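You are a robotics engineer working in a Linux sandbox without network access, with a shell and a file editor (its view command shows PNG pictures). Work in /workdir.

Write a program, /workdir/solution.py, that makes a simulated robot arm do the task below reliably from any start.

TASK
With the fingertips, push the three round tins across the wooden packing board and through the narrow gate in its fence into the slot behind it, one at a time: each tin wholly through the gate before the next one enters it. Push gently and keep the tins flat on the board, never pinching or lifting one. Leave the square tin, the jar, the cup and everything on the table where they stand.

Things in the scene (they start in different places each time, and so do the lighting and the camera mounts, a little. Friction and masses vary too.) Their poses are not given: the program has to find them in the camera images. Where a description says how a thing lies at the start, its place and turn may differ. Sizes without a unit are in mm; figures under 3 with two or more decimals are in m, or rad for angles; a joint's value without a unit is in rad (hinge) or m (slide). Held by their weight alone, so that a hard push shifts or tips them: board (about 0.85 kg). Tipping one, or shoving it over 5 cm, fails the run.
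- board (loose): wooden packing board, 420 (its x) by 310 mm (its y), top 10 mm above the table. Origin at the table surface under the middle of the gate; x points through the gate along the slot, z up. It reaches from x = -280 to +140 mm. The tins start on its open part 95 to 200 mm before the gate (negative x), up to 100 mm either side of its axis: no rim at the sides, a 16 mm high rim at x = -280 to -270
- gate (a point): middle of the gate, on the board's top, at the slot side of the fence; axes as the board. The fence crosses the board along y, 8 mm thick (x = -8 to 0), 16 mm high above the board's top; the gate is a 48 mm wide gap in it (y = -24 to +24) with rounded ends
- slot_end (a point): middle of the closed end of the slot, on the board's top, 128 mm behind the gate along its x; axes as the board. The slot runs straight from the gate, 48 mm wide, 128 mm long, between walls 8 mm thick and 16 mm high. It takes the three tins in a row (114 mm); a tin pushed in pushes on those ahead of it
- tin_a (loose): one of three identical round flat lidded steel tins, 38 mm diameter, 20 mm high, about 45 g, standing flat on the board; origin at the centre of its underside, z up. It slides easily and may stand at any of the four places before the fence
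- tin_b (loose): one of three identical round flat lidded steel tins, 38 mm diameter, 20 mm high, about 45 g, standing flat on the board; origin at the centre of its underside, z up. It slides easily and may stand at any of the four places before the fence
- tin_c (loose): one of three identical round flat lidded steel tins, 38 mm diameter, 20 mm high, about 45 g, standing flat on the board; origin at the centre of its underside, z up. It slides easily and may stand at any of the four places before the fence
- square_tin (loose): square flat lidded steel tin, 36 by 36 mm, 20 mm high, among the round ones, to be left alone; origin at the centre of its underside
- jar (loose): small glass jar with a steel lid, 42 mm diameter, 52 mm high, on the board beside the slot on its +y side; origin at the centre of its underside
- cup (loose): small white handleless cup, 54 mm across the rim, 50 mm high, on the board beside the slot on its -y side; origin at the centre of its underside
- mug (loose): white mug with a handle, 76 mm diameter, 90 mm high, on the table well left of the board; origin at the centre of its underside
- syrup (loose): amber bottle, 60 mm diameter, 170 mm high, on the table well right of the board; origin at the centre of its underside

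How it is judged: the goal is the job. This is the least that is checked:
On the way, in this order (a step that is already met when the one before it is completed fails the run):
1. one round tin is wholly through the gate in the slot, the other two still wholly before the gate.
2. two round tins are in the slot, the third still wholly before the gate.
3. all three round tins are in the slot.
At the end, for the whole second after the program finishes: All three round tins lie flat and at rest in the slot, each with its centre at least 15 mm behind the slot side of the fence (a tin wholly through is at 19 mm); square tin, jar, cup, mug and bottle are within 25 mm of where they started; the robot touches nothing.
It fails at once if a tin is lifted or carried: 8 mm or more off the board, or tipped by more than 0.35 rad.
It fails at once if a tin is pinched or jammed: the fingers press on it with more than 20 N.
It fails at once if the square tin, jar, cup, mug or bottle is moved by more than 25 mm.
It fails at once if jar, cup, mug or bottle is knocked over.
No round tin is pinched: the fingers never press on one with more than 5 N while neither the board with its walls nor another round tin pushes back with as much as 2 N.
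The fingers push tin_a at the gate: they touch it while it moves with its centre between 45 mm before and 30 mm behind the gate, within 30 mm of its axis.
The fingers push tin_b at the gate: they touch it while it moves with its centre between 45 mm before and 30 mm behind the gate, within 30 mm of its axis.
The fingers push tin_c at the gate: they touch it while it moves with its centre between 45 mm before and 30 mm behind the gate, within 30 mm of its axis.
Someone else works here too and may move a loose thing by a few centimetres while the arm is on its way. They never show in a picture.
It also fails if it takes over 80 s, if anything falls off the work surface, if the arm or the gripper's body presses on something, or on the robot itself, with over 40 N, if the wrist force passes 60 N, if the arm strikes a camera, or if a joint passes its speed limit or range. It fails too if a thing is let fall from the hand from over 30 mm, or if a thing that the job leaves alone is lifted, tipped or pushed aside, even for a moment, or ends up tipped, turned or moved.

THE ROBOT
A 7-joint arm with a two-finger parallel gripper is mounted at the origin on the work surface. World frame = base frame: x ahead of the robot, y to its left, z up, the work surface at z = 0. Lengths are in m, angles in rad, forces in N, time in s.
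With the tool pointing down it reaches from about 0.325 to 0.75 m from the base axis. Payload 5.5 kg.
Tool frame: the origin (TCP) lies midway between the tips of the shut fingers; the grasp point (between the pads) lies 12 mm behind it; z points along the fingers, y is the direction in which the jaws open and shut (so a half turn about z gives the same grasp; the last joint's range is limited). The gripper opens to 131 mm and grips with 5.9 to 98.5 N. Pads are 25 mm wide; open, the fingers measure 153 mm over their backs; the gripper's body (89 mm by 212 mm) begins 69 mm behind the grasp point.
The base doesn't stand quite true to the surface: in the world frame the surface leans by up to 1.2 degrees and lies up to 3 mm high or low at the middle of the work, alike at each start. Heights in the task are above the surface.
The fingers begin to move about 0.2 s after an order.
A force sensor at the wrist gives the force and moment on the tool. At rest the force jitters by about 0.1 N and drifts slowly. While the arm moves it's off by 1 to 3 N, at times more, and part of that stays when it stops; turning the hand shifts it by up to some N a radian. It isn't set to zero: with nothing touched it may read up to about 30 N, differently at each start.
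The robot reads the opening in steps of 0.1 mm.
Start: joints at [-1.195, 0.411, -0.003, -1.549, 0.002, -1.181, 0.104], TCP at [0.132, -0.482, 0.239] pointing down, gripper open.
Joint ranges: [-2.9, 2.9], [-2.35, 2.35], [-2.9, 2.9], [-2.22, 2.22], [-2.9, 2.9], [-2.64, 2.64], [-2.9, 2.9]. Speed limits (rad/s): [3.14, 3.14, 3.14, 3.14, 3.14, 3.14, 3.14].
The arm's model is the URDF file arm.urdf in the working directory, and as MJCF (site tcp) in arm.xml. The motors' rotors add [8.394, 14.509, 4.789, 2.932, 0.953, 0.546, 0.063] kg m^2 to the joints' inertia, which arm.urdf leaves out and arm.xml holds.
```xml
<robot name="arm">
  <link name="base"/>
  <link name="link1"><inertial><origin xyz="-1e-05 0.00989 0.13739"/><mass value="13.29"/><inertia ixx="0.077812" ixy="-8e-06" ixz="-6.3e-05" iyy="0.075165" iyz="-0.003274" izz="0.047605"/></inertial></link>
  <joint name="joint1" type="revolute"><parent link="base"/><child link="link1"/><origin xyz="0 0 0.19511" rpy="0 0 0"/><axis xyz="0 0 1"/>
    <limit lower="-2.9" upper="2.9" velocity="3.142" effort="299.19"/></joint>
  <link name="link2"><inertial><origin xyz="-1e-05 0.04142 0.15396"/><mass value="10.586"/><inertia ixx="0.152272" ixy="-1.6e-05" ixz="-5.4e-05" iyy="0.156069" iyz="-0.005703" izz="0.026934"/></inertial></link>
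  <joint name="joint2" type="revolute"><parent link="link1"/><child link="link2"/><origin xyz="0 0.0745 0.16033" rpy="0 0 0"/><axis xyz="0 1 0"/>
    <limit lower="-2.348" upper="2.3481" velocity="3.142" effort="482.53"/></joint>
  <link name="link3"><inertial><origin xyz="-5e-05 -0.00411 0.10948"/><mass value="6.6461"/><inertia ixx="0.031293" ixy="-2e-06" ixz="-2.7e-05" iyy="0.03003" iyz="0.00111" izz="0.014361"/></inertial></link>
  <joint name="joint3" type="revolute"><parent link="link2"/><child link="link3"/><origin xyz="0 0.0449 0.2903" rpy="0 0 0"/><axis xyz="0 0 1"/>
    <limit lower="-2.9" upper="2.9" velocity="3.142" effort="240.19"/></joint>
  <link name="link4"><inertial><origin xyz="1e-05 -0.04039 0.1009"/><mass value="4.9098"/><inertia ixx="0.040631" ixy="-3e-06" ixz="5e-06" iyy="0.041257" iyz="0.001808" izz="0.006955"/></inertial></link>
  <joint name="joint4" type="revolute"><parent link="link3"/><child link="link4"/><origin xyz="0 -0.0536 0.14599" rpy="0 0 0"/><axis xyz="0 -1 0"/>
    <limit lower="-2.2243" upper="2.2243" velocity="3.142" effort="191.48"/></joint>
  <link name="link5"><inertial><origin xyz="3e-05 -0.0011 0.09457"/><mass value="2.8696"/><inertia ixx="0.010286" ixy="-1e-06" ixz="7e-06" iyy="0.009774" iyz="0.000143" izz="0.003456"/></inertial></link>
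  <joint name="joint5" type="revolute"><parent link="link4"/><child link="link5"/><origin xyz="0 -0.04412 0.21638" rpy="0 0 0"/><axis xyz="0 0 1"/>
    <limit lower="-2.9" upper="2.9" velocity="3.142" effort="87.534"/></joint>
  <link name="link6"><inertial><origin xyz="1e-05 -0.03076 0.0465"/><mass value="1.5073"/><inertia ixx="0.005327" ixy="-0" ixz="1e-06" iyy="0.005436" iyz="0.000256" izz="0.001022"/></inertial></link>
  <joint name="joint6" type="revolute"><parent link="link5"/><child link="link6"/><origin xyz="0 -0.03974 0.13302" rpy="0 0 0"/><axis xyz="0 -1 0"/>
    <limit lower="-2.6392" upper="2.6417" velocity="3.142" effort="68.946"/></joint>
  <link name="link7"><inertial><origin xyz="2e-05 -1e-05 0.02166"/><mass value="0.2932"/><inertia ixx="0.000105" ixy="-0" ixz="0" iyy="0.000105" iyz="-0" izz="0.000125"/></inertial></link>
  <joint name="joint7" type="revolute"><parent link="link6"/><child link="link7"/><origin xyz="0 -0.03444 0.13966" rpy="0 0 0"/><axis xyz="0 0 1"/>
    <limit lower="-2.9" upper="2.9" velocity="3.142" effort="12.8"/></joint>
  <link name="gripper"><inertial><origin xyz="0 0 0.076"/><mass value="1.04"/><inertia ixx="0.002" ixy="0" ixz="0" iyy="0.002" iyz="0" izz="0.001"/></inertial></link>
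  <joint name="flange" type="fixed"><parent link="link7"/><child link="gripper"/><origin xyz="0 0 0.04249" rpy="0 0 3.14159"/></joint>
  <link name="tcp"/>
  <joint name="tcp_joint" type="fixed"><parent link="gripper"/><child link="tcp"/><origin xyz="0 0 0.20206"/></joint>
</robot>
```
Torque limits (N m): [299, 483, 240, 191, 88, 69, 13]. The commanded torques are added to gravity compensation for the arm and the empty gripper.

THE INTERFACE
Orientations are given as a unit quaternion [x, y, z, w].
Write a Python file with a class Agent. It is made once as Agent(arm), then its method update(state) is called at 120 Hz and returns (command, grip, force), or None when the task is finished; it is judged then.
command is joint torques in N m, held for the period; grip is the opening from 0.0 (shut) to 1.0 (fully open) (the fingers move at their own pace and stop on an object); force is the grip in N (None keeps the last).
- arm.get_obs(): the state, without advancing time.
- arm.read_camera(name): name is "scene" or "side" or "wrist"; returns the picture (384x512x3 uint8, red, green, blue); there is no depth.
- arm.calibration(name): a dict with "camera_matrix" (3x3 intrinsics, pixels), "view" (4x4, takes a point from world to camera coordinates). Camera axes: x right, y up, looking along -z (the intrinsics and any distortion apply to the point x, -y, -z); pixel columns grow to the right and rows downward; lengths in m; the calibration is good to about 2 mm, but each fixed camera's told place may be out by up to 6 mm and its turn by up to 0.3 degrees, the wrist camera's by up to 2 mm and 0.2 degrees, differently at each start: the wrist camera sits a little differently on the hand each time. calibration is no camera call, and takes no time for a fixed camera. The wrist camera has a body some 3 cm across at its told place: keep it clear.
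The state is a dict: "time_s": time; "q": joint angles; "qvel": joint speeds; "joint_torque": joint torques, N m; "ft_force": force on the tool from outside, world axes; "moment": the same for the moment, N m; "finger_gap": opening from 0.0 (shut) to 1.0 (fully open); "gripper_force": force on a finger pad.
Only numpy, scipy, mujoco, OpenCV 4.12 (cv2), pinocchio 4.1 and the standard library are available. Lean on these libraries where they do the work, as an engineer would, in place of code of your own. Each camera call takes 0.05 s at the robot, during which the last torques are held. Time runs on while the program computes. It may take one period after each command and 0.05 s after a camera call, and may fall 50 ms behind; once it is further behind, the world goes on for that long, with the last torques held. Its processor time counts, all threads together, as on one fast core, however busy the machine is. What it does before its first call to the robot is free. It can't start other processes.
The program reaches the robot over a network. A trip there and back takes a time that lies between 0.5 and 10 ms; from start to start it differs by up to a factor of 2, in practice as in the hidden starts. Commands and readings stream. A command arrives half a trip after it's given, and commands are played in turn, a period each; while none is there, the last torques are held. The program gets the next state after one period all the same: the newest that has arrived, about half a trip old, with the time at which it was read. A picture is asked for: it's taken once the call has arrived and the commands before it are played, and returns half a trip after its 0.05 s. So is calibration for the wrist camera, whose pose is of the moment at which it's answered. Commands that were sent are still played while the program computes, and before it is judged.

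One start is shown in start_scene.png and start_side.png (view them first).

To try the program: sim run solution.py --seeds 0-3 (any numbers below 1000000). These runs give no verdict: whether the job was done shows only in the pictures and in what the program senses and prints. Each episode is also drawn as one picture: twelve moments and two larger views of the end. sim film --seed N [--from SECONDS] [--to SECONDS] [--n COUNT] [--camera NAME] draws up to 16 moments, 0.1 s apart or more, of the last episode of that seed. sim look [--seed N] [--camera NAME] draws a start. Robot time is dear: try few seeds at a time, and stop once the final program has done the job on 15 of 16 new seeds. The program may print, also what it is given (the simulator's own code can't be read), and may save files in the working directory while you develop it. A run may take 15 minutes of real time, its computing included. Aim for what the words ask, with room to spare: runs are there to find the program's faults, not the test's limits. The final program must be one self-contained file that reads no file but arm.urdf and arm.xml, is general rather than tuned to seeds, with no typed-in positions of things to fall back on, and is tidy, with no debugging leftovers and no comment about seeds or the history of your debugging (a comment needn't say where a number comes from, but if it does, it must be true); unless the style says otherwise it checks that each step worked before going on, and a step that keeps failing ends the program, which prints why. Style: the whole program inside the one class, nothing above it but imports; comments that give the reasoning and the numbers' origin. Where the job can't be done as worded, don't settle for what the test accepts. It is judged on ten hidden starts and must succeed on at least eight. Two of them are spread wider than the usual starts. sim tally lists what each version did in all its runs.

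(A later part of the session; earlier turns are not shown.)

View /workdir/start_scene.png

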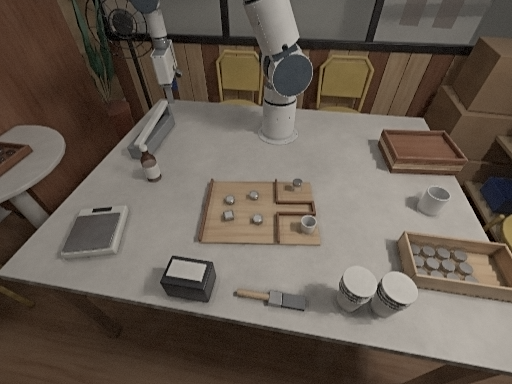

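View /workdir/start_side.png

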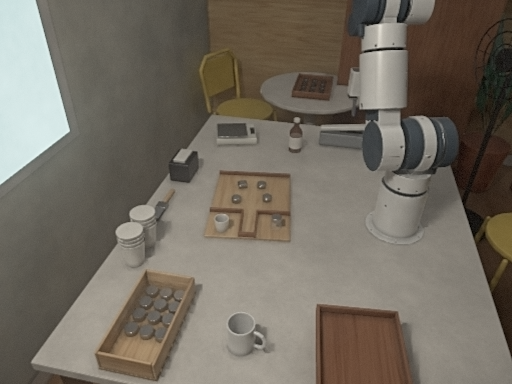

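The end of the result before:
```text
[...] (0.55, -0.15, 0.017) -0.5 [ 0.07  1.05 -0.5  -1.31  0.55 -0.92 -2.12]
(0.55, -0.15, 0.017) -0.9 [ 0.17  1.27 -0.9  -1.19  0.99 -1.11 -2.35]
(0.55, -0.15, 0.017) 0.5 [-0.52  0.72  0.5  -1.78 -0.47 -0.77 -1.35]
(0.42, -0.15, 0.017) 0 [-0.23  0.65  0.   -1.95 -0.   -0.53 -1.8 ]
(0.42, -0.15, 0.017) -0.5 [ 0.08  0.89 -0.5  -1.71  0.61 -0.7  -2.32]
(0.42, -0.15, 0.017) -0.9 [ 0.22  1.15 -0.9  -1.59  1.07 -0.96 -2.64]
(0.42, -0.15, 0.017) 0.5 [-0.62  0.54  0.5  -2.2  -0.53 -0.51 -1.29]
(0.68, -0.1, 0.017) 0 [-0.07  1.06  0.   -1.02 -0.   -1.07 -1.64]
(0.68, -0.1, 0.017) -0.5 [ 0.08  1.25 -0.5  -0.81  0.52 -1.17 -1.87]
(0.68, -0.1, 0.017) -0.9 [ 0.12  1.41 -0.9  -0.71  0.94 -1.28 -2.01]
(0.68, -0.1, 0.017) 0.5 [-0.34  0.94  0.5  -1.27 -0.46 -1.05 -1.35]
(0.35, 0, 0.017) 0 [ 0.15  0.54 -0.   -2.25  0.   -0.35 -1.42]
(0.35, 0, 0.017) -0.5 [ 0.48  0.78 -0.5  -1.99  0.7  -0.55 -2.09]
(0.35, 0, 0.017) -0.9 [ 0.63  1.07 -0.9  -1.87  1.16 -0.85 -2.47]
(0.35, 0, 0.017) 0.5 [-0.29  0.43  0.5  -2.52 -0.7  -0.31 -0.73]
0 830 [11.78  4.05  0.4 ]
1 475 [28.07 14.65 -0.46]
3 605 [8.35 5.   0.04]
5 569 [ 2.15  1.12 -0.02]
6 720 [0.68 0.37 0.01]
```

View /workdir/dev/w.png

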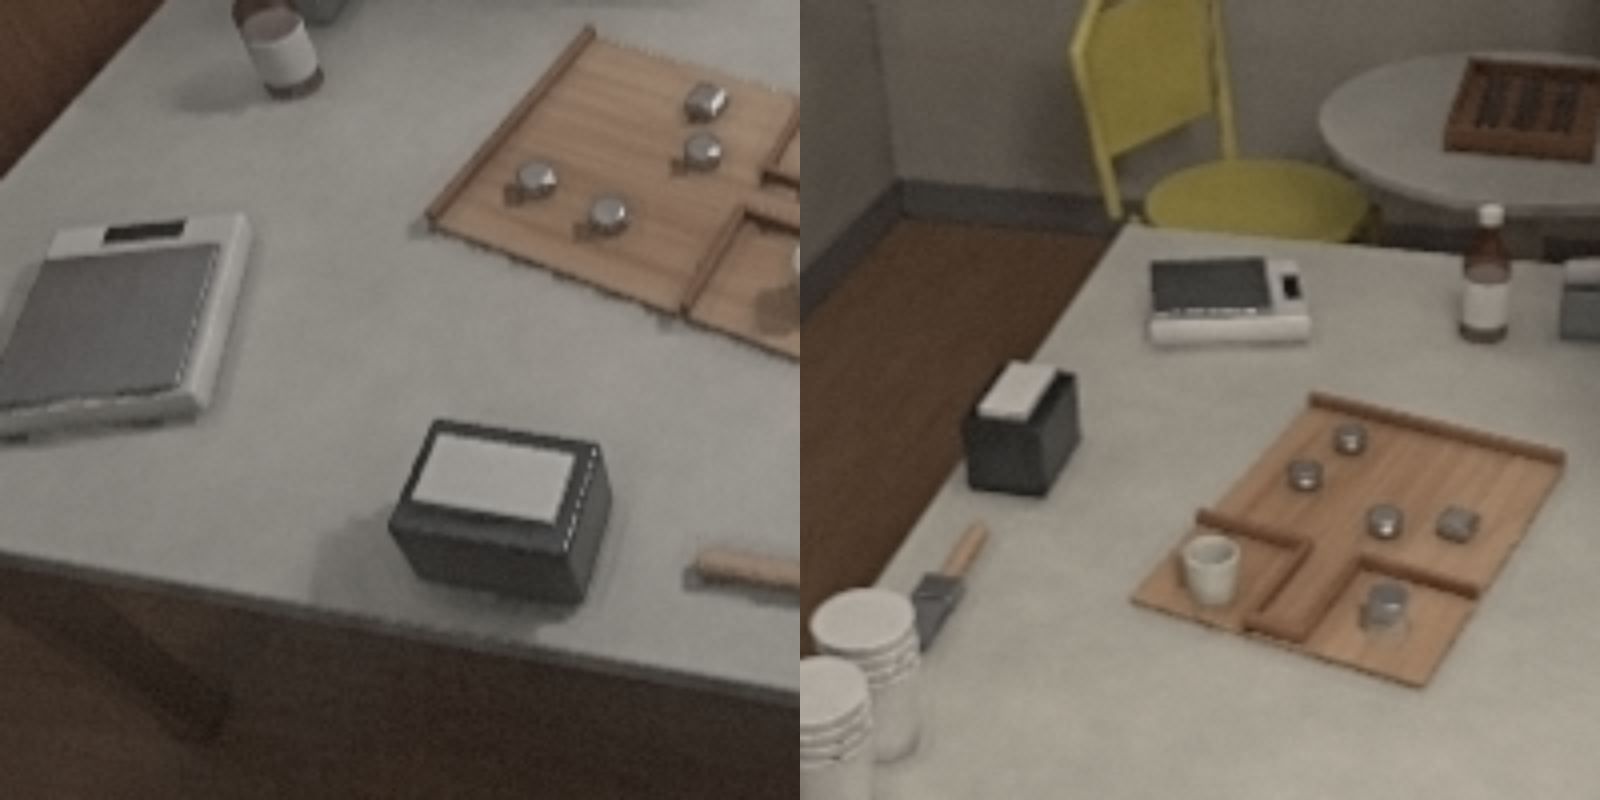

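```bash
cd /workdir; cat > dev/an4.py <<'E'
import pickle,glob,numpy as np,cv2,sys
pics,log=pickle.load(open(sorted(glob.glob('dev/probe_*.pkl'))[-1],'rb'))
def ray(p,u,v):
    K=p['c']['camera_matrix'];T=np.linalg.inv(p['c']['view']);d=np.linalg.inv(K)@[u,v,1]*[1,-1,-1];d=T[:3,:3]@d;return T[:3,3],d/np.linalg.norm(d)
def tri(a,b):
    (o1,d1),(o2,d2)=ray(pics[0],60+a[0]/4-.4,150+a[1]/4-.4),ray(pics[1],130+(b[0]-800)/4-.4,60+b[1]/4-.4)
    t=np.linalg.lstsq(np.c_[d1,-d2],o2-o1,rcond=None)[0];return (o1+t[0]*d1).round(3),(o2+t[1]*d2).round(3)
print('box top',tri((600,443),(1046,428)),tri((435,420),(1076,373)),'card',tri((575,452),(1025,418)))
print('bottle',tri((295,82),(1482,330)))
print('board',tri((430,228),(1312,404)),tri((590,35),(1562,465)))
E
python dev/an4.py
```

```text
box top (array([ 0.838, -0.101,  0.074]), array([ 0.838, -0.101,  0.074])) (array([ 0.84 , -0.227,  0.076]), array([ 0.845, -0.223,  0.071])) card (array([ 0.854, -0.113,  0.086]), array([ 0.862, -0.106,  0.08 ]))
bottle (array([ 0.426, -0.572,  0.006]), array([ 0.429, -0.569, -0.   ]))
board (array([ 0.6  , -0.347, -0.   ]), array([ 0.602, -0.344, -0.004])) (array([ 0.301, -0.271,  0.015]), array([ 0.307, -0.265,  0.006]))
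```

```bash
cd /workdir; cat > solution.py <<'E'
import cv2
import mujoco
import numpy as np
from scipy.interpolate import CubicSpline
from scipy.ndimage import gaussian_filter1d, map_coordinates
from scipy.optimize import least_squares
from scipy.sparse import coo_matrix
from scipy.sparse.csgraph import dijkstra
from scipy.spatial.transform import Rotation


class Agent:
    """Pushes three round tins through the gate of a packing board.

    The fingers are held a little apart, much less than a tin's width, so their two front edges
    form a cradle: a tin pushed by it centres itself and cannot be gripped. The wrist camera sits
    on the pushing side of the hand and sees the tin and the way ahead.

    Each round: survey the board from above, plan a route for the easiest tin, and push it leg by
    leg with a look at every stop. Anything unexpected lifts the hand and starts a new round.

    The job is one generator that yields once per control period. Places are in the board's frame
    (origin at the gate on the board's top, x along the slot) unless named world; units are SI.
    """

    class StepFailed(Exception):
        """A step did not do what it should; the message says how."""

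    DT = 1 / 120
    TIME_LIMIT = 80.0
    MAX_FAILURES = 4              # in a row, without a further tin getting into the slot

    # Sizes from the task description.
    BOARD_REAR, BOARD_FRONT, BOARD_HALF_WIDTH, BOARD_THICKNESS = -0.280, 0.140, 0.155, 0.010
    BOARD_MIDDLE = (BOARD_REAR + BOARD_FRONT) / 2
    RIM_FACE = -0.270
    WALL_HEIGHT, WALL_THICKNESS, SLOT_HALF_WIDTH, SLOT_LENGTH = 0.016, 0.008, 0.024, 0.128
    TIN_RADIUS, TIN_HEIGHT = 0.019, 0.020
    SQUARE_RADIUS = 0.027         # the square tin's half diagonal is 25.5 mm
    FULL_OPENING, PAD_HALF_WIDTH = 0.131, 0.0125
    BODY_HALF_SIZE = (0.045, 0.106)

    # The cradle. A 16 mm gap meets a tin 25 degrees either side of its back. The fingertips are
    # about 8 mm thick in the wrist picture, so they pass the 48 mm gate with 7 mm on each side.
    GAP = 0.016
    CRADLE_HALF_WIDTH = GAP / 2 + 0.009
    CRADLE = np.sqrt(TIN_RADIUS ** 2 - (GAP / 2) ** 2) + PAD_HALF_WIDTH    # TCP to tin's centre
    STANDOFF = 0.004              # room left behind a tin when landing, for the camera's error

    # Heights of the fingertips above the board.
    PUSH_HEIGHT = 0.008           # under half a tin's height, yet clear of the board
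    HOVER_HEIGHT = 0.030          # clear of tins and walls
    TRAVEL_HEIGHT = 0.110         # clear of jar and cup; the gripper's body clears the bottle
    SURVEY_HEIGHT = 0.300         # the whole board fits in the wrist picture

    # Places of a tin's centre along the slot's axis.
    DOORSTEP = -0.040             # last stop: 13 mm short of the fence, the gate in view
    THROUGH = 0.021               # wholly through is 19 mm; 2 mm more for the camera's error
    PARKED = 0.026                # midway between through (19 mm) and a full slot (33 mm)

    PUSH_SPEED = 0.045            # mean speed over a leg
    LONGEST_LEG = 0.085           # furthest a tin is pushed without a look
    FORCE_GUARD = 7.0             # a tin slides at under 1 N; the moving sensor errs by about 3 N
    MOVED = 0.008                 # a thing further than this from its place has been moved

    # Servo. The bandwidth is limited by the network's delay. Dry friction of joints 1, 2, 4, 6
    # and 7 was fitted to logged moves, that of 3 and 5 read from their breakaway torque; it is
    # refined while moving. The same fits gave a viscous part of about half the dry one per rad/s.
    BANDWIDTH, DAMPING = 20.0, 0.8
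    DRY_FRICTION = np.array([11.8, 28.0, 13.0, 8.3, 3.8, 2.15, 0.68])
    VISCOUS_SHARE = 0.5
    TORQUE_LIMIT = np.array([299, 483, 240, 191, 88, 69, 13]) * 0.8
    JOINT_SPEED = 1.9             # 60 % of the limit

    def __init__(self, arm):
        self.arm = arm
        self.model = mujoco.MjModel.from_xml_path("arm.xml")
        self.model.opt.gravity[:] = 0         # the robot compensates gravity itself
        self.data = mujoco.MjData(self.model)
        self.friction = self.DRY_FRICTION.copy()
        self.state = None
        self.q_ref, self.v_ref, self.a_ref = None, np.zeros(7), np.zeros(7)
        self.coasting = False
        self.board = np.eye(4)                # board to world
        self.tins, self.square = np.zeros((0, 2)), None
        self.job = self.run()

    def update(self, state):
        self.state = state
        if self.q_ref is None:
            self.q_ref = np.array(state["q"])
        try:
            next(self.job)
        except StopIteration:
            return None
        return self.servo(), self.GAP / self.FULL_OPENING, 20.0

    # ------------------------------------------------------------------ the job

    def run(self):
        try:
            yield from self.retry(self.find_board)
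            yield from self.retry(self.measure_board)
            yield from self.fill_slot()
            print(f"Done: three tins in the slot after {self.state['time_s']:.1f} s.")
        except self.StepFailed as failure:
            print(f"Giving up: {failure}.")
        yield from self.rest(0.3)

    def retry(self, step):
        for tries_left in reversed(range(self.MAX_FAILURES)):
            try:
                return (yield from step())
            except self.StepFailed as failure:
                if not tries_left:
                    raise
                print(f"Trying again: {failure}.")

    def fill_slot(self):
        most_inside, failures = 0, 0
        while True:
            yield from self.retry(self.survey)
            inside = int(np.sum(self.tins[:, 0] >= self.THROUGH))
            if inside == 3:
                return
            if inside > most_inside:
                most_inside, failures = inside, 0
            if failures >= self.MAX_FAILURES:
                raise self.StepFailed(f"tin {inside + 1} is not in after {failures} tries")
            if self.state["time_s"] > self.TIME_LIMIT - 8:    # too short even for a short push
                raise self.StepFailed(f"out of time with {inside} tins in the slot")
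            failures += 1                                     # until the next survey shows otherwise
            index, route = yield from self.choose_route()
            try:
                yield from self.land_behind(index, route[0])
                yield from self.push_along(index, route)
            except self.StepFailed as failure:
                print(f"Starting afresh: {failure}.")
            yield from self.lift_off()

    def find_board(self):
        """Rough place of the board from the fixed cameras, up to a half turn."""
        pictures = []
        for name in ("scene", "side"):
            pictures.append((yield from self.look(name)))
        self.board = self.match_board(pictures)

    def measure_board(self):
        """Full pose of the board, with the table's height and lean, from two wrist pictures."""
        # Of the two half turns, take the one that leaves the hand pointing away from the base.
        if -self.board[:2, 1] @ self.board[:2, 3] < 0:
            self.turn_board_round()
        # Climb first: things on the table may be taller than the hand's start allows for.
        position, rotation, _ = self.kinematics(self.q_ref)
        position[2] = max(position[2], self.SURVEY_HEIGHT * 0.9)
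        yield from self.move_joints([self.solve_ik(position, rotation, self.q_ref)], 0.4)
        yield from self.go_to_survey()
        above = yield from self.look()
        self.fit_outline([above], self.planar_change, 3)
        if self.wall_darkness(above, turned=True) > self.wall_darkness(above, turned=False):
            self.turn_board_round()
        # A second picture, lower and turned, fixes the height by parallax.
        yield from self.travel((-0.02, 0.0), 0.2, 0.0)
        lower = yield from self.look()
        self.fit_outline([lower], self.planar_change, 3)
        self.fit_outline([above, lower], self.spatial_change, 6)

    def go_to_survey(self):
        # Hand across the board, whose length then lies along the picture's long side. The fingers
        # hide only the end of the fence.
        heading = -np.pi / 2 if self.board[:2, 1] @ self.board[:2, 3] < 0 else np.pi / 2
        yield from self.travel((-0.03, 0.0), self.SURVEY_HEIGHT, heading)

    def survey(self):
        """Find the board and all four tins anew."""
        yield from self.go_to_survey()
        picture = yield from self.look()
        self.fit_outline([picture], self.planar_change, 3)
        lids, squareness = self.find_lids(picture)
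        if len(lids) != 4:
            raise self.StepFailed(f"{len(lids)} tins seen on the board instead of 4")
        order = np.argsort(squareness)
        # A 36 mm square's radius swings by nearly 3 mm four times a turn, a circle's not at all.
        if squareness[order[3]] - squareness[order[2]] < 0.0007:
            raise self.StepFailed("cannot tell the square tin from the round ones")
        self.tins, self.square = lids[order[:3]], lids[order[3]]
        if abs(self.state["finger_gap"] * self.FULL_OPENING - self.GAP) > 0.002:
            raise self.StepFailed("the fingers are not at their pushing gap")

    def land_behind(self, index, goal):
        """Bring the cradle down behind a tin, facing goal, with a look at two heights."""
        for height in (self.TRAVEL_HEIGHT, self.HOVER_HEIGHT):
            heading = self.bearing(self.tins[index], goal)
            spot = self.behind(self.tins[index], heading, self.STANDOFF)
            if height == self.TRAVEL_HEIGHT:
                yield from self.travel(spot, height, heading)
            else:
                yield from self.slide(spot, height, heading, 0.8)
            self.check_tins((yield from self.look()), index)
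        spot = self.behind(self.tins[index], heading, self.STANDOFF)
        yield from self.slide(spot, self.PUSH_HEIGHT, heading, 1.1, guarded=True)

    def push_along(self, index, route):
        """Push a tin through the route's corners, and on into the slot if it leads there."""
        for corner in route:
            if corner[0] > 0:
                yield from self.push_through_gate(index)
                return
            heading = self.bearing(self.tins[index], corner)
            yield from self.swing(index, heading)
            start = self.tins[index].copy()
            length = np.linalg.norm(corner - start)
            legs = int(np.ceil(length / self.LONGEST_LEG))
            for goal in np.linspace(start, corner, legs + 1)[1:]:
                yield from self.slide(self.behind(goal, heading), self.PUSH_HEIGHT, heading,
                                      0.3 + length / legs / self.PUSH_SPEED, guarded=True)
                self.tins[index] = goal
                self.check_tins((yield from self.look()), index)

    def push_through_gate(self, index):
        """Line the tin up on the gate as one picture shows both, so the camera's error cancels."""
        yield from self.swing(index, 0.0)
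        if self.tins[index, 0] < self.DOORSTEP + 0.01:
            # Seat the tin in the cradle, so that it will move just as the hand does.
            goal = np.array([self.tins[index, 0] + 0.006, self.tins[index, 1]])
            yield from self.slide(self.behind(goal, 0.0), self.PUSH_HEIGHT, 0.0, 0.5, guarded=True)
            self.tins[index] = goal
        picture = yield from self.look()
        self.check_tins(picture, index)
        to_gate = self.find_gate(picture) - self.tins[index]
        hand, _, _ = self.hand_pose(self.state["q"])
        if abs(to_gate[1]) > self.MOVED:
            raise self.StepFailed(f"the tin is {abs(to_gate[1]) * 1e3:.0f} mm off the gate's axis")
        run = to_gate[0] + self.PARKED

        def path(s):
            # All sideways correction is made in the first 15 mm, before the tin is in the gate.
            side = to_gate[1] * np.sin(np.pi / 2 * min(1.0, s * run / 0.015)) ** 2
            return hand + (s * run, side), self.PUSH_HEIGHT, 0.0

        yield from self.follow(path, 0.6 + run / self.PUSH_SPEED, guarded=True)

    def swing(self, index, heading):
        """Turn the cradle about the tin's centre, backing off so as not to drag it."""
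        hand, _, start = self.hand_pose(self.q_ref)
        if abs(heading - start) < 0.08:       # well within the cradle's 25 degrees
            return
        tin = self.tins[index]
        offset = hand - self.behind(tin, start)

        def path(s):
            angle = start + s * (heading - start)
            room = 0.002 * min(1.0, 4 * s)
            return self.behind(tin, angle, room) + (1 - s) * offset, self.PUSH_HEIGHT, angle

        yield from self.follow(path, 0.45 + 0.55 * abs(heading - start), guarded=True)

    def lift_off(self):
        """Back away from the tin, lest a rising finger tip it, and go straight up."""
        hand, height, heading = self.hand_pose(self.q_ref)
        if height < self.TIN_HEIGHT:
            hand = hand - 0.003 * self.direction(heading)
            yield from self.slide(hand, height + 0.002, heading, 0.3)
        if height < self.TRAVEL_HEIGHT - 0.01:
            yield from self.slide(hand, self.TRAVEL_HEIGHT, heading, 0.7)

    def check_tins(self, picture, index):
        """Confirm that the tins in view are where they should be, and refine the pushed one."""
        lids, _ = self.find_lids(picture)
        known = np.vstack([self.tins, self.square])
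        distance = np.linalg.norm(lids[:, None] - known, axis=2)
        if not len(lids) or distance[:, index].min() > self.MOVED:
            raise self.StepFailed("the tin is not in front of the fingers")
        if np.any((distance.min(axis=1) > self.MOVED) & (lids[:, 0] < 0)):
            raise self.StepFailed("another tin has been moved")
        self.tins[index] = lids[distance[:, index].argmin()]

    # ------------------------------------------------------------------ routes

    def choose_route(self):
        """The tin that is cheapest to bring in, and the corners of its route.

        Taking a tin away only makes room for the rest, so the greedy choice never blocks them.
        """
        parked = np.array([self.PARKED, 0.0])
        waiting = np.flatnonzero(self.tins[:, 0] < self.THROUGH)
        foremost = waiting[self.tins[waiting, 0].argmax()]
        x, y = self.tins[foremost]
        if x > self.DOORSTEP - 0.005 and abs(y) < self.MOVED:     # at or in the gate: finish it
            return foremost, [parked]
        plans = []
        for index in waiting:
            yield from self.rest(0.03)
            plans.append((*self.plan_route(index), index))
        cost, route, index = min(plans, key=lambda plan: plan[0])
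        if not np.isfinite(cost):
            raise self.StepFailed("no tin has a free way to the gate")
        if np.allclose(route[-1], (self.DOORSTEP, 0.0)):
            route.append(parked)
        return index, route

    def plan_route(self, index):
        """Shortest roomy route of straight pushes to the doorstep, by Dijkstra on a 5 mm grid.

        A node is a place of the tin with the hand pushing or swinging at one of the grid's
        headings, or lifted. A route that needs a lift ends there; the next round carries on.
        Costs are in metres of free pushing.
        """
        cell = 0.005
        steps = [(4, 1), (3, 1), (2, 1), (3, 2), (1, 1), (2, 3), (1, 2), (1, 4), (0, 1), (-1, 3)]
        steps = np.array([(i, -j) for i, j in steps[::-1]] + [(1, 0)] + steps)
        headings = np.arctan2(steps[:, 1], steps[:, 0])
        xs = self.DOORSTEP + cell * np.arange(-41, 3)
        ys = cell * np.arange(-27, 28)
        places = np.stack(np.meshgrid(xs, ys, indexing="ij"), axis=-1)
        toll = np.stack([self.toll(index, places, heading) for heading in headings])

        pushing = np.arange(toll.size).reshape(toll.shape)
        swinging = pushing + toll.size
        lifted = pushing[0] + 2 * toll.size
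        stop, lift, per_radian = 0.02, 0.4, 0.025       # their time at pushing speed, roughly
        edges = [(pushing, swinging, stop * toll), (swinging, pushing, stop * toll),
                 (pushing, lifted, lift), (lifted, pushing, 0.04 * toll)]
        turn = per_radian * np.diff(headings)[:, None, None] * (toll[1:] + toll[:-1]) / 2
        edges += [(swinging[:-1], swinging[1:], turn), (swinging[1:], swinging[:-1], turn)]
        for k, (i, j) in enumerate(steps):
            here = k, slice(max(-i, 0), len(xs) - max(i, 0)), slice(max(-j, 0), len(ys) - max(j, 0))
            there = k, slice(max(i, 0), len(xs) - max(-i, 0)), slice(max(j, 0), len(ys) - max(-j, 0))
            length = cell * np.hypot(i, j)
            edges.append((pushing[here], pushing[there], length * (toll[here] + toll[there]) / 2))
        tail, head, cost = (np.concatenate([part.ravel() for part in parts])
                            for parts in zip(*(np.broadcast_arrays(*edge) for edge in edges)))
        free = np.isfinite(cost)
        graph = coo_matrix((cost[free], (tail[free], head[free])), shape=(lifted.max() + 1,) * 2)

        places = places.reshape(-1, 2)
        start, end = (np.linalg.norm(places - place, axis=1).argmin()
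                      for place in (self.tins[index], (self.DOORSTEP, 0.0)))
        first, last = lifted.flat[start], pushing[len(steps) // 2].flat[end]
        total, previous = dijkstra(graph.tocsr(), indices=first, return_predecessors=True)
        if not np.isfinite(total[last]):
            return np.inf, []
        nodes = [last]
        while previous[nodes[0]] != first:
            nodes.insert(0, previous[nodes[0]])
        corners = [start]
        for node in nodes:
            if node >= toll.size and node % len(places) != corners[-1]:
                corners.append(node % len(places))
            if node >= 2 * toll.size:
                break
        else:
            if corners[-1] != end or len(corners) == 1:
                corners.append(end)
        return total[last], list(places[corners[1:]])

    def toll(self, index, places, heading):
        """Cost factor of having a tin at these places with the hand behind it; inf if barred."""
        ahead, left = self.direction(heading), self.direction(heading + np.pi / 2)
        hand = self.behind(places, heading, self.STANDOFF / 2)
        half_length = self.PAD_HALF_WIDTH + self.STANDOFF / 2
        extent = half_length * abs(ahead[0]) + self.CRADLE_HALF_WIDTH * abs(left[0])
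        room = np.minimum(hand[..., 0] - extent - self.RIM_FACE,
                          -self.WALL_THICKNESS - hand[..., 0] - extent)
        others = [(tin, self.TIN_RADIUS + 0.002) for tin in np.delete(self.tins, index, axis=0)]
        for centre, radius in others + [(self.square, self.SQUARE_RADIUS)]:
            along = np.maximum(abs((centre - hand) @ ahead) - half_length, 0)
            across = np.maximum(abs((centre - hand) @ left) - self.CRADLE_HALF_WIDTH, 0)
            # A tin that already stands too close to its neighbour may still be pushed away.
            apart = min(radius + self.TIN_RADIUS, np.linalg.norm(self.tins[index] - centre) - 0.005)
            room = np.minimum.reduce([room, np.hypot(along, across) - radius,
                                      np.linalg.norm(places - centre, axis=-1) - apart])
        toll = 1 + (np.maximum(0.014 - room, 0) / 0.003) ** 2
        # Keep the gripper's body over the board where possible: the bottle stands beyond the rim.
        body = self.BODY_HALF_SIZE[0] * abs(ahead[0]) + self.BODY_HALF_SIZE[1] * abs(left[0])
        toll += (np.maximum(self.BOARD_REAR - hand[..., 0] + body, 0) / 0.02) ** 2
        # The arm's reach, and the last joint's range: it allows the hand to face up to about
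        # 3 rad away from the outward direction when the elbow swings to help.
        world = hand @ self.board[:2, :2].T + self.board[:2, 3]
        reach = np.linalg.norm(world, axis=-1)
        twist = (np.arctan2(self.board[1, 0], self.board[0, 0]) + heading
                 - np.arctan2(world[..., 1], world[..., 0]))
        allowed = (room > 0.001) & (reach > 0.31) & (reach < 0.77) & (abs(twist) < 3.0)
        return np.where(allowed, toll, np.inf)

    @staticmethod
    def direction(heading):
        return np.array([np.cos(heading), np.sin(heading)])

    @staticmethod
    def bearing(start, goal):
        return np.arctan2(goal[1] - start[1], goal[0] - start[0])

    def behind(self, tin, heading, room=0.0):
        """Place of the TCP when the cradle is behind a tin."""
        return tin - (self.CRADLE + room) * self.direction(heading)

    # ------------------------------------------------------------------ vision

    def look(self, name="wrist"):
        """Take a picture at rest and derive what the detectors need from it."""
        yield from self.rest(0.15)
        rgb = self.arm.read_camera(name).astype(np.float32)
        calibration = self.arm.calibration(name)
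        view = np.asarray(calibration["view"])
        red, green, blue = cv2.split(rgb)
        grey = (red + green + blue) / 3
        picture = {
            "matrix": np.asarray(calibration["camera_matrix"]) @ np.diag([1, -1, -1]) @ view[:3],
            "eye": np.linalg.inv(view)[:, 3],
            "grey": grey,
            # Wood is redder than steel and table; over the brightness, that holds in shadow too.
            "chroma": red - blue,
            "warmth": (red - blue) / (3 * grey + 10),
            "clear": np.ones_like(grey),
        }
        if name == "wrist":
            self.mask_hand(picture)
        return picture

    def mask_hand(self, picture):
        """Mark the fingers and the gripper's body, as boxes drawn round them in a wrist picture."""
        position, rotation, _ = self.kinematics(self.state["q"])
        half_gap = self.state["finger_gap"] * self.FULL_OPENING / 2
        fingers = [(x, side * (half_gap + back), z) for x in (-0.013, 0.012) for side in (-1, 1)
                   for back, z in ((0.010, 0.0), (0.015, -0.065))]
        body = [(x, y, -0.065) for x in (-0.06, 0.016) for y in (-0.11, 0.11)]
        for corners in (fingers, body):
            pixels = self.project(picture, np.array(corners) @ rotation.T + position, np.eye(4))
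            cv2.fillConvexPoly(picture["clear"], cv2.convexHull(pixels.astype(np.int32)), 0)

    def project(self, picture, points, frame=None):
        matrix = picture["matrix"] @ (self.board if frame is None else frame)
        pixels = points @ matrix[:, :3].T + matrix[:, 3]
        return pixels[..., :2] / pixels[..., 2:]

    def sample(self, picture, channel, points):
        pixels = self.project(picture, points)
        return map_coordinates(picture[channel], [pixels[..., 1], pixels[..., 0]], order=1)

    def rectify(self, picture, channel, corner, shape, cell, height, frame):
        """Top view of a level plane: rows along the frame's x, columns along its y."""
        grid = np.array([[0, cell, corner[0]], [cell, 0, corner[1]], [0, 0, height], [0, 0, 1]])
        return cv2.warpPerspective(picture[channel], picture["matrix"] @ frame @ grid, shape[::-1],
                                   flags=cv2.INTER_LINEAR | cv2.WARP_INVERSE_MAP)

    def match_board(self, pictures):
        """Search the table in front of the arm for a board-sized patch of wood with a bare border."""
        cell, corner, shape = 0.008, np.array([-0.05, -0.8]), (140, 200)
        wood = np.minimum(*(self.rectify(picture, "warmth", corner, shape, cell,
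                                         self.BOARD_THICKNESS, np.eye(4)) for picture in pictures))
        wood = np.clip(wood, 0, 0.15)         # so that redder woods score no higher
        half = 38                             # cells: covers the board's half diagonal and border
        x, y = np.mgrid[-half:half + 1, -half:half + 1] * cell
        best = (-1.0, None, None)
        for yaw in np.radians(np.arange(0, 180, 4)):
            outside = np.maximum(
                abs(x * np.cos(yaw) + y * np.sin(yaw)) - (self.BOARD_FRONT - self.BOARD_MIDDLE),
                abs(y * np.cos(yaw) - x * np.sin(yaw)) - self.BOARD_HALF_WIDTH)
            inner, border = outside < 0, (outside >= 0) & (outside < 0.035)
            template = (inner / inner.sum() - border / border.sum()).astype(np.float32)
            _, score, _, (column, row) = cv2.minMaxLoc(cv2.matchTemplate(wood, template, cv2.TM_CCORR))
            if score > best[0]:
                best = (score, yaw, corner + cell * (np.array([row, column]) + half))
        score, yaw, middle = best
        if score < 0.04:
            raise self.StepFailed("the board is not to be seen")
        pose = self.planar_change([*(middle - self.BOARD_MIDDLE * self.direction(yaw)), yaw])
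        pose[2, 3] = self.BOARD_THICKNESS
        return pose

    def turn_board_round(self):
        self.board = self.board @ self.planar_change([2 * self.BOARD_MIDDLE, 0, np.pi])

    def wall_darkness(self, picture, turned):
        """How much darker than the wood round about it is where the fence and slot should be."""
        along = np.linspace(0.04, 0.12, 20)
        points = np.array([point for side in (-1, 1) for s in along for point in
                           ((-0.004, side * s, self.WALL_HEIGHT), (s, side * 0.028, self.WALL_HEIGHT))])
        beside = points + np.tile([(-0.03, 0, 0), (0, 0, 0)], (40, 1))
        beside[1::2, 1] = 0
        if turned:
            points[:, 0], beside[:, 0] = (2 * self.BOARD_MIDDLE - p[:, 0] for p in (points, beside))
        return np.median(self.sample(picture, "grey", beside) - self.sample(picture, "grey", points))

    @classmethod
    def planar_change(cls, p):
        return cls.spatial_change([p[0], p[1], 0, 0, 0, p[2]])

    @staticmethod
    def spatial_change(p):
        change = np.eye(4)
        change[:3, :3], change[:3, 3] = Rotation.from_rotvec(p[3:]).as_matrix(), p[:3]
        return change

    def trace_outline(self, picture, search):
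        """Points of the board's outline, their outward normals, and the pixels they are seen at."""
        eye = np.linalg.solve(self.board, picture["eye"])[:3]
        xs = [x for x in np.arange(-0.255, 0.13, 0.01) if abs(x) > 0.025]     # not the fence's ends
        ys = np.arange(-0.14, 0.141, 0.01)
        table = np.array([(x, side * self.BOARD_HALF_WIDTH, 0, 0, side, 0) for x in xs for side in (-1, 1)]
                         + [(self.BOARD_REAR, y, self.WALL_HEIGHT, -1, 0, 0) for y in ys]
                         + [(self.BOARD_FRONT, y, 0, 1, 0, 0) for y in ys if abs(y) > 0.045])
        points, normals = table[:, :3], table[:, 3:]
        # Seen from outside, the outline is the lower edge of the board's side.
        points[np.sum((eye - points) * normals, axis=1) > 0, 2] = -self.BOARD_THICKNESS
        offsets = np.linspace(-search, search, 81)
        lines = points[:, None] + offsets[:, None] * normals[:, None]
        clear = self.sample(picture, "clear", lines) > 0.99
        # Chroma falls from wood to table. Smooth over 1.5 mm and skip the edge of the visible part.
        sigma = max(0.0015 / (offsets[1] - offsets[0]), 1.0)
        fall = -gaussian_filter1d(self.sample(picture, "chroma", lines), sigma, order=1, mode="nearest")
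        fall *= sigma * (gaussian_filter1d(clear.astype(float), sigma, mode="nearest") > 0.995)
        peak = fall.argmax(axis=1)
        good = (fall.max(axis=1) > 2.0) & (peak > 0) & (peak < len(offsets) - 1)
        pixels = self.project(picture, lines[np.arange(len(lines)), peak])
        return points[good], normals[good], pixels[good]

    def fit_outline(self, pictures, change, freedoms):
        """Refine the board's pose on its outline, searching ever closer to the expected edges."""
        before = self.board
        for search in (0.06, 0.015, 0.006) if len(pictures) == 1 else (0.008, 0.006):
            traces = [self.trace_outline(picture, search) for picture in pictures]

            def misses(p):
                """Distance in pixels of each traced point from the projected edge."""
                frame, result = self.board @ change(p), []
                for picture, (points, normals, pixels) in zip(pictures, traces):
                    start = self.project(picture, points, frame)
                    edge = self.project(picture, points + 0.01 * np.cross(normals, (0, 0, 1)), frame) - start
                    miss = pixels - start
                    result.append((edge[:, 0] * miss[:, 1] - edge[:, 1] * miss[:, 0]) / np.hypot(*edge.T))
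                return np.concatenate(result)

            if min(len(trace[0]) for trace in traces) < 25:
                self.board = before
                raise self.StepFailed("too little of the board's outline is to be seen")
            fit = least_squares(misses, np.zeros(freedoms), loss="soft_l1" if search > 0.02 else "cauchy",
                                x_scale=0.01, max_nfev=25, ftol=1e-4)
            self.board = self.board @ change(fit.x)
        ends = np.concatenate([trace[1][:, 0] != 0 for trace in traces])
        agree = abs(fit.fun) < 2.0
        if agree.mean() < 0.7 or min(agree[ends].sum(), agree[~ends].sum()) < 8:
            self.board = before
            raise self.StepFailed("the outline seen does not fit the board")

    def find_lids(self, picture):
        """Centres of the tins in view, and how square each is. Lids are grey patches in the wood."""
        cell, corner, shape = 0.001, np.array([self.RIM_FACE, -0.15]), (400, 300)
        warmth, clear = (self.rectify(picture, channel, corner, shape, cell, self.TIN_HEIGHT, self.board)
                         for channel in ("warmth", "clear"))
        clear = clear > 0.99
        clear &= cv2.resize(self.over_board(picture, corner, shape, cell), shape[::-1]) > 0.5
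        if clear.sum() < 5000:
            raise self.StepFailed("the board is out of view")
        level = 0.55 * np.median(warmth[clear])
        steel = cv2.morphologyEx(((warmth < level) & clear).astype(np.uint8), cv2.MORPH_CLOSE,
                                 np.ones((3, 3), np.uint8))
        depth = cv2.distanceTransform(steel, cv2.DIST_L2, 5)
        eye = np.linalg.solve(self.board, picture["eye"])[:3]
        lids, squareness = [], []
        while depth.max() > 12:               # mm: two thirds of a lid's radius
            _, _, _, (column, row) = cv2.minMaxLoc(depth)
            cv2.circle(depth, (column, row), 26, 0, -1)
            centre = corner + cell * np.array([row, column])
            if centre[0] > -0.015 and abs(centre[1]) > 0.015:      # jar or cup
                continue
            lid = self.fit_lid(picture, centre, level, eye)
            if lid is not None:
                lids.append(lid[0])
                squareness.append(lid[1])
        return np.reshape(lids, (-1, 2)), np.array(squareness)

    def over_board(self, picture, corner, shape, cell):
        """Where, in a top view at the lids' height, the camera has the board behind."""
        eye = np.linalg.solve(self.board, picture["eye"])[:3]
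        y = corner[1] + cell * np.arange(shape[1])
        below = eye[1] + (y - eye[1]) * eye[2] / (eye[2] - self.TIN_HEIGHT)
        return (abs(below) < self.BOARD_HALF_WIDTH - 0.003).astype(np.float32)[None]

    def fit_lid(self, picture, centre, level, eye):
        """Centre and squareness of a lid from its radius all round, or None if it is no lid."""
        angles = np.linspace(0, 2 * np.pi, 48, endpoint=False)
        rays = self.direction(angles).T
        radii = np.arange(0.010, 0.032, 0.00025)
        for _ in range(2):
            flat = centre + radii[:, None] * rays[:, None]
            points = np.dstack([flat, np.full(flat.shape[:2], self.TIN_HEIGHT)])
            first = (self.sample(picture, "warmth", points) > level).argmax(axis=1)
            clear = self.sample(picture, "clear", points[np.arange(len(rays)), first]) > 0.99
            good = (first > 0) & clear
            if good.sum() < 26:
                return None
            # Towards the camera the tin's side shows below the lid. How much of it looks grey
            # rather than mirroring the wood is fitted, drawn weakly towards a third.
            side = np.maximum(rays @ (eye[:2] - centre) * self.TIN_HEIGHT / eye[2], 0)
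            terms = np.column_stack([rays, np.ones(len(rays)), np.cos(4 * angles), np.sin(4 * angles), side])
            terms = np.vstack([terms[good], [0, 0, 0, 0, 0, 0.004]])
            radius = np.append(radii[first[good]], 0.004 / 3)
            weight = np.ones(len(radius))
            for _ in range(5):
                p = np.linalg.lstsq(terms * weight[:, None], radius * weight, rcond=None)[0]
                weight = 1 / np.sqrt(1 + ((terms @ p - radius) / 0.001) ** 2)
            centre = centre + p[:2]
        return (centre, np.hypot(p[3], p[4])) if 0.015 < p[2] < 0.024 else None

    def find_gate(self, picture):
        """Where the gate is in a close picture, from the edges of the walls' tops."""
        shifts = np.arange(-0.012, 0.0121, 0.00025)
        near, far = self.SLOT_HALF_WIDTH, self.SLOT_HALF_WIDTH + self.WALL_THICKNESS
        fence = [[(x, side * y) for y in np.linspace(0.04, 0.09, 25)]
                 for side in (-1, 1) for x in (-self.WALL_THICKNESS, 0.0)]
        slot = [[(x, side * y) for x in np.linspace(0.006, 0.026, 25)]
                for side in (-1, 1) for y in (near, far)]
        gate = []
        for edges, across in ((fence, (1, 0)), (slot, (0, 1))):
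            flat = np.array(edges)[:, :, None] + shifts[:, None] * np.array(across)
            points = np.concatenate([flat, np.full((*flat.shape[:3], 1), self.WALL_HEIGHT)], axis=3)
            profile = np.log(self.sample(picture, "grey", points) + 10).mean(axis=1)
            # A top may border on light or on shadow; the root favours all four edges showing.
            score = np.sqrt(abs(gaussian_filter1d(profile, 2.0, order=1, mode="nearest"))).mean(axis=0)
            if abs(shifts[score.argmax()]) > 0.006 or score.max() < 1.6 * np.median(score):
                raise self.StepFailed("the gate is not where it was")
            gate.append(shifts[score.argmax()])
        return np.array(gate)

    # ------------------------------------------------------------------ motion

    def kinematics(self, q):
        """World position, rotation and Jacobian of the TCP."""
        self.data.qpos[:] = q
        mujoco.mj_kinematics(self.model, self.data)
        mujoco.mj_comPos(self.model, self.data)
        jacobian = np.zeros((6, 7))
        mujoco.mj_jacSite(self.model, self.data, jacobian[:3], jacobian[3:], 0)
        return self.data.site_xpos[0].copy(), self.data.site_xmat[0].reshape(3, 3).copy(), jacobian

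    def hand_pose(self, q):
        """Place, height and heading of the fingertips on the board."""
        position, rotation, _ = self.kinematics(q)
        local = self.board[:3, :3].T @ (position - self.board[:3, 3])
        ahead = self.board[:3, :3].T @ rotation[:, 0]
        return local[:2], local[2], np.arctan2(ahead[1], ahead[0])

    def tool_pose(self, place, height, heading):
        """World pose of the tool, upright on the board, with its camera side facing heading."""
        c, s = self.direction(heading)
        rotation = self.board[:3, :3] @ np.array([[c, s, 0], [s, -c, 0], [0, 0, -1]])
        return (self.board @ (*place, height, 1))[:3], rotation

    def solve_ik(self, position, rotation, q):
        """Joint angles for a tool pose. The elbow stays upright unless a joint nears its stop."""
        q, limit = q.copy(), self.model.jnt_range[:, 1]
        for _ in range(60):
            at, facing, jacobian = self.kinematics(q)
            error = np.append(position - at, cv2.Rodrigues(rotation @ facing.T)[0])
            barrier = np.exp(np.minimum((abs(q) - limit + 0.25) / 0.12, 4.0))
            slope, curvature = 0.3 * barrier * np.sign(q), 0.3 * barrier / 0.12
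            slope[2] += q[2]
            curvature[2] += 1
            system = np.block([[np.diag(curvature + 0.05), jacobian.T], [jacobian, -1e-9 * np.eye(6)]])
            step = np.linalg.solve(system, np.append(-slope, error))[:7]
            q += step * min(1.0, 0.3 / (abs(step).max() + 1e-12))
            if abs(step).max() < 2e-4:
                break
        if abs(error).max() > 1e-3 or np.any(abs(q) > limit - 0.04):
            raise self.StepFailed("a pose is out of the arm's reach")
        return q

    def travel(self, place, height, heading):
        """Quick move high above everything. Straight in joint space, which arcs round the base."""
        goal = self.solve_ik(*self.tool_pose(place, height, heading), self.seed_for(place, heading))
        distance = abs(goal - self.q_ref).max()
        if distance > 0.01:
            yield from self.move_joints([goal], 0.7 + 0.45 * distance)

    def seed_for(self, place, heading):
        """The present posture swung towards a place, the last joint on the turn within its range."""
        position, rotation = self.tool_pose(place, 0.0, heading)
        q = self.q_ref.copy()
        q[0], q[2], q[4] = np.arctan2(position[1], position[0]), 0.0, 0.0
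        q[6] = (q[0] - np.arctan2(rotation[1, 0], rotation[0, 0]) + np.pi) % (2 * np.pi) - np.pi
        return q

    def slide(self, place, height, heading, duration, guarded=False):
        """Straight move of the fingertips."""
        start = self.hand_pose(self.q_ref)
        yield from self.follow(lambda s: [a + s * (b - a) for a, b in zip(start, (place, height, heading))],
                               duration, guarded)

    def follow(self, path, duration, guarded=False):
        """Move along path(s), which gives place, height and heading for s from 0 to 1."""
        knots = [self.q_ref]
        for s in np.linspace(0, 1, 9)[1:]:
            knots.append(self.solve_ik(*self.tool_pose(*path(s)), knots[-1]))
        yield from self.move_joints(knots[1:], duration, guarded)

    def move_joints(self, knots, duration, guarded=False):
        """Minimum-jerk move through joint postures. A guarded one stops at an unexpected force."""
        spline = CubicSpline(np.linspace(0, 1, len(knots) + 1), [self.q_ref, *knots])
        # A minimum-jerk move peaks at 1.875 times its mean speed.
        duration = max(duration, 1.875 * abs(spline(np.linspace(0, 1, 20), 1)).max() / self.JOINT_SPEED)
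        u = np.linspace(0, 1, int(duration / self.DT) + 2)[1:, None]
        duration = len(u) * self.DT
        s = (10 * u ** 3 - 15 * u ** 4 + 6 * u ** 5)[:, 0]
        rate = 30 * u ** 2 * (1 - u) ** 2 / duration
        acceleration = 60 * u * (1 - u) * (1 - 2 * u) / duration ** 2
        tangent = spline(s, 1)
        samples = zip(spline(s), tangent * rate, spline(s, 2) * rate ** 2 + tangent * acceleration)
        # The force sensor is never zeroed, so only its change during the move counts.
        baseline, force = np.array(self.state["ft_force"]), np.zeros(3)
        self.coasting = False
        for self.q_ref, self.v_ref, self.a_ref in samples:
            yield
            force += 0.4 * (self.state["ft_force"] - baseline - force)
            if guarded and np.linalg.norm(force) > self.FORCE_GUARD:
                self.q_ref, self.v_ref, self.a_ref = np.array(self.state["q"]), np.zeros(7), np.zeros(7)
                raise self.StepFailed("the fingers met something firm")

    def rest(self, duration):
        """Settle, then drop the torques: while a picture or a plan holds up the program, the
        joints' friction keeps the arm stiller than a stale command would."""
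        for _ in range(int(duration / self.DT)):
            yield
        self.coasting = True
        yield

    def servo(self):
        """Computed torque plus friction. No integrator: it would only hunt against stiction."""
        if self.coasting:
            return np.zeros(7)
        error, speed_error = self.q_ref - self.state["q"], self.v_ref - self.state["qvel"]
        correction = self.BANDWIDTH ** 2 * error + 2 * self.DAMPING * self.BANDWIDTH * speed_error
        self.data.qpos[:], self.data.qvel[:] = self.state["q"], self.v_ref
        mujoco.mj_forward(self.model, self.data)
        feedback, feedforward = np.zeros(7), np.zeros(7)
        mujoco.mj_mulM(self.model, self.data, feedback, correction)
        mujoco.mj_mulM(self.model, self.data, feedforward, self.a_ref)
        # Whatever feedback a moving joint steadily needs is friction not yet allowed for.
        moving = np.sign(self.v_ref) * (abs(self.v_ref) > 0.03)
        self.friction = np.clip(self.friction + 1.5 * self.DT * moving * feedback,
                                0.5 * self.DRY_FRICTION, 1.6 * self.DRY_FRICTION)
        # A joint at rest is nudged towards its goal with less than its friction, so it can't chatter.
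        sense = np.clip(self.v_ref / 0.004 + 0.7 * np.tanh(error / 0.0008), -1, 1)
        friction = self.friction * (sense + self.VISCOUS_SHARE * self.v_ref)
        torque = feedback + feedforward + friction + self.data.qfrc_bias
        return np.clip(torque, -self.TORQUE_LIMIT, self.TORQUE_LIMIT)
E
cat > dev/hooks.py <<'E'

import pickle, time
_A = Agent
class Agent(_A):
    def __init__(s, arm):
        super().__init__(arm); s.log=[]; s.pics=[]; s.raw=None
        outer=s
        class W:
            def read_camera(w,n): outer.raw=arm.read_camera(n); return outer.raw
            def calibration(w,n): outer.cal=arm.calibration(n); return outer.cal
        s.arm=W(); s.tag=None
    def P(s,*a): print('%5.1f'%s.state['time_s'],*[np.round(x,1).tolist() if isinstance(x,(np.ndarray,float)) else x for x in a])
    def look(s,name='wrist'):
        p=yield from super().look(name)
        s.pics.append(dict(n=name,im=s.raw,c=s.cal,state=dict(s.state),board=s.board.copy(),tins=s.tins.copy(),square=s.square)); return p
    def measure_board(s):
        yield from super().measure_board()
        s.P('board',s.board[:3,3]*1e3,'lean',np.degrees(s.board[:2,2])*10,'yaw',np.degrees(np.arctan2(s.board[1,0],s.board[0,0])))
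    def survey(s):
        b=s.board.copy()
        yield from super().survey(); s.P('survey',s.tins*1e3,s.square*1e3,'sq',s.sq*1e3,'board shift',(s.board-b)[:2,3]*1e3)
    def find_lids(s,p):
        l,s.sq=super().find_lids(p); return l,s.sq
    def choose_route(s):
        i,r=yield from super().choose_route(); s.P('route',int(i),np.array(r)*1e3); return i,r
    def check_tins(s,p,i):
        b=s.tins[i].copy(); super().check_tins(p,i)
        h,z,a=s.hand_pose(s.state['q']); h2,z2,a2=s.hand_pose(s.q_ref); d=s.tins[i]-h
        if VERBOSE: s.P('  tin',s.tins[i]*1e3,'d',(s.tins[i]-b)*1e3,'in hand',np.array([d@s.direction(a),d@s.direction(a+np.pi/2)])*1e3,'servo',np.r_[h-h2,z-z2]*1e3)
    def find_gate(s,p):
        g=super().find_gate(p); s.P('  gate',g*1e3); return g
    def update(s,st):
        r=super().update(st)
        if r is None:
            s.P('friction',s.friction/s.DRY_FRICTION*100)
            pickle.dump((s.pics,np.array(s.log)),open('dev/rec/%d.pkl'%int(time.time()*10),'wb'))
        else: s.log.append(np.r_[st['time_s'],st['q'],st['qvel'],s.q_ref,s.v_ref,r[0],st['ft_force'],s.board[:3].ravel()])
        return r
VERBOSE=True
E
mkdir -p dev/rec; cat > dev/go.sh <<'E'
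cd /workdir; cat solution.py dev/hooks.py $2 > dev/dbg.py; sim run dev/dbg.py --seeds $1
E
cat > dev/off.py <<'E'
import sys,pickle,glob,time,numpy as np,cv2
sys.path.insert(0,'.'); from solution import Agent
np.set_printoptions(precision=1,suppress=True,linewidth=200)
def mk(a,p):
    class W:
        read_camera=lambda s,n:p['im']
        calibration=lambda s,n:p['c']
    a.arm=W(); a.state=p.get('state') or dict(q=p['q'],finger_gap=p['gap'])
    g=a.look(p['n'])
    try:
        while 1: next(g)
    except StopIteration as e: return e.value
if __name__=='__main__':
    pics,_=pickle.load(open(glob.glob('dev/probe_*.pkl')[0],'rb')); a=Agent(None)
    P=[mk(a,p) for p in pics]
    t=time.time(); a.board=a.match_board(P[:2]); print(a.board[:3]*1e3,time.time()-t)
    t=time.time(); a.fit_outline([P[3]],a.planar_change,3); print(a.board[:3]*1e3,time.time()-t,a.wall_darkness(P[3],0),a.wall_darkness(P[3],1))
    a.fit_outline(P[3:5],a.spatial_change,6); print(a.board[:3]*1e3)
    for p in P[3:7]:
        t=time.time(); l,s=a.find_lids(p); print(np.c_[l,s]*1e3,time.time()-t)
    print(a.find_gate(P[4])*1e3,a.find_gate(P[5])*1e3)
    l,s=a.find_lids(P[3]); o=np.argsort(s); a.tins=l[o[:-1]]; a.square=l[o[-1]]
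    for i in range(len(a.tins)):
        t=time.time(); c,r=a.plan_route(i); print(c,np.array(r)*1e3,time.time()-t)
E
python dev/off.py
```

```text
[[ 241.9 -970.3    0.   518.9]
 [ 970.3  241.9    0.   -44.1]
 [   0.     0.  1000.    10. ]] 0.017931461334228516
[[ 246.2 -969.2    0.   521.4]
 [ 969.2  246.2    0.   -37.1]
 [   0.     0.  1000.    10. ]] 0.01211404800415039 25.666466 -7.1258087
[[ 242.9 -969.5   33.9  523.8]
 [ 970.   242.3  -21.6  -38.4]
 [  12.7   38.1  999.2    6.1]]
[[-117.8  -84.5    0.1]
 [ -71.2   28.5    0.1]
 [ -99.4   97.3    2.3]
 [-207.9  -72.1    0.1]] 0.0068166255950927734
[[-101.5   96.1    2.3]] 0.0032515525817871094
[[ -73.7   26.5    0.2]
 [-101.7   96.4    2.4]
 [-120.1  -88.8    0.3]] 0.004707813262939453
[] 0.002050161361694336
Traceback (most recent call last):
  File "/workdir/dev/off.py", line 21, in <module>
    print(a.find_gate(P[4])*1e3,a.find_gate(P[5])*1e3)
          ~~~~~~~~~~~^^^^^^
  File "/workdir/solution.py", line 623, in find_gate
    raise self.StepFailed("the gate is not where it was")
solution.Agent.StepFailed: the gate is not where it was
```

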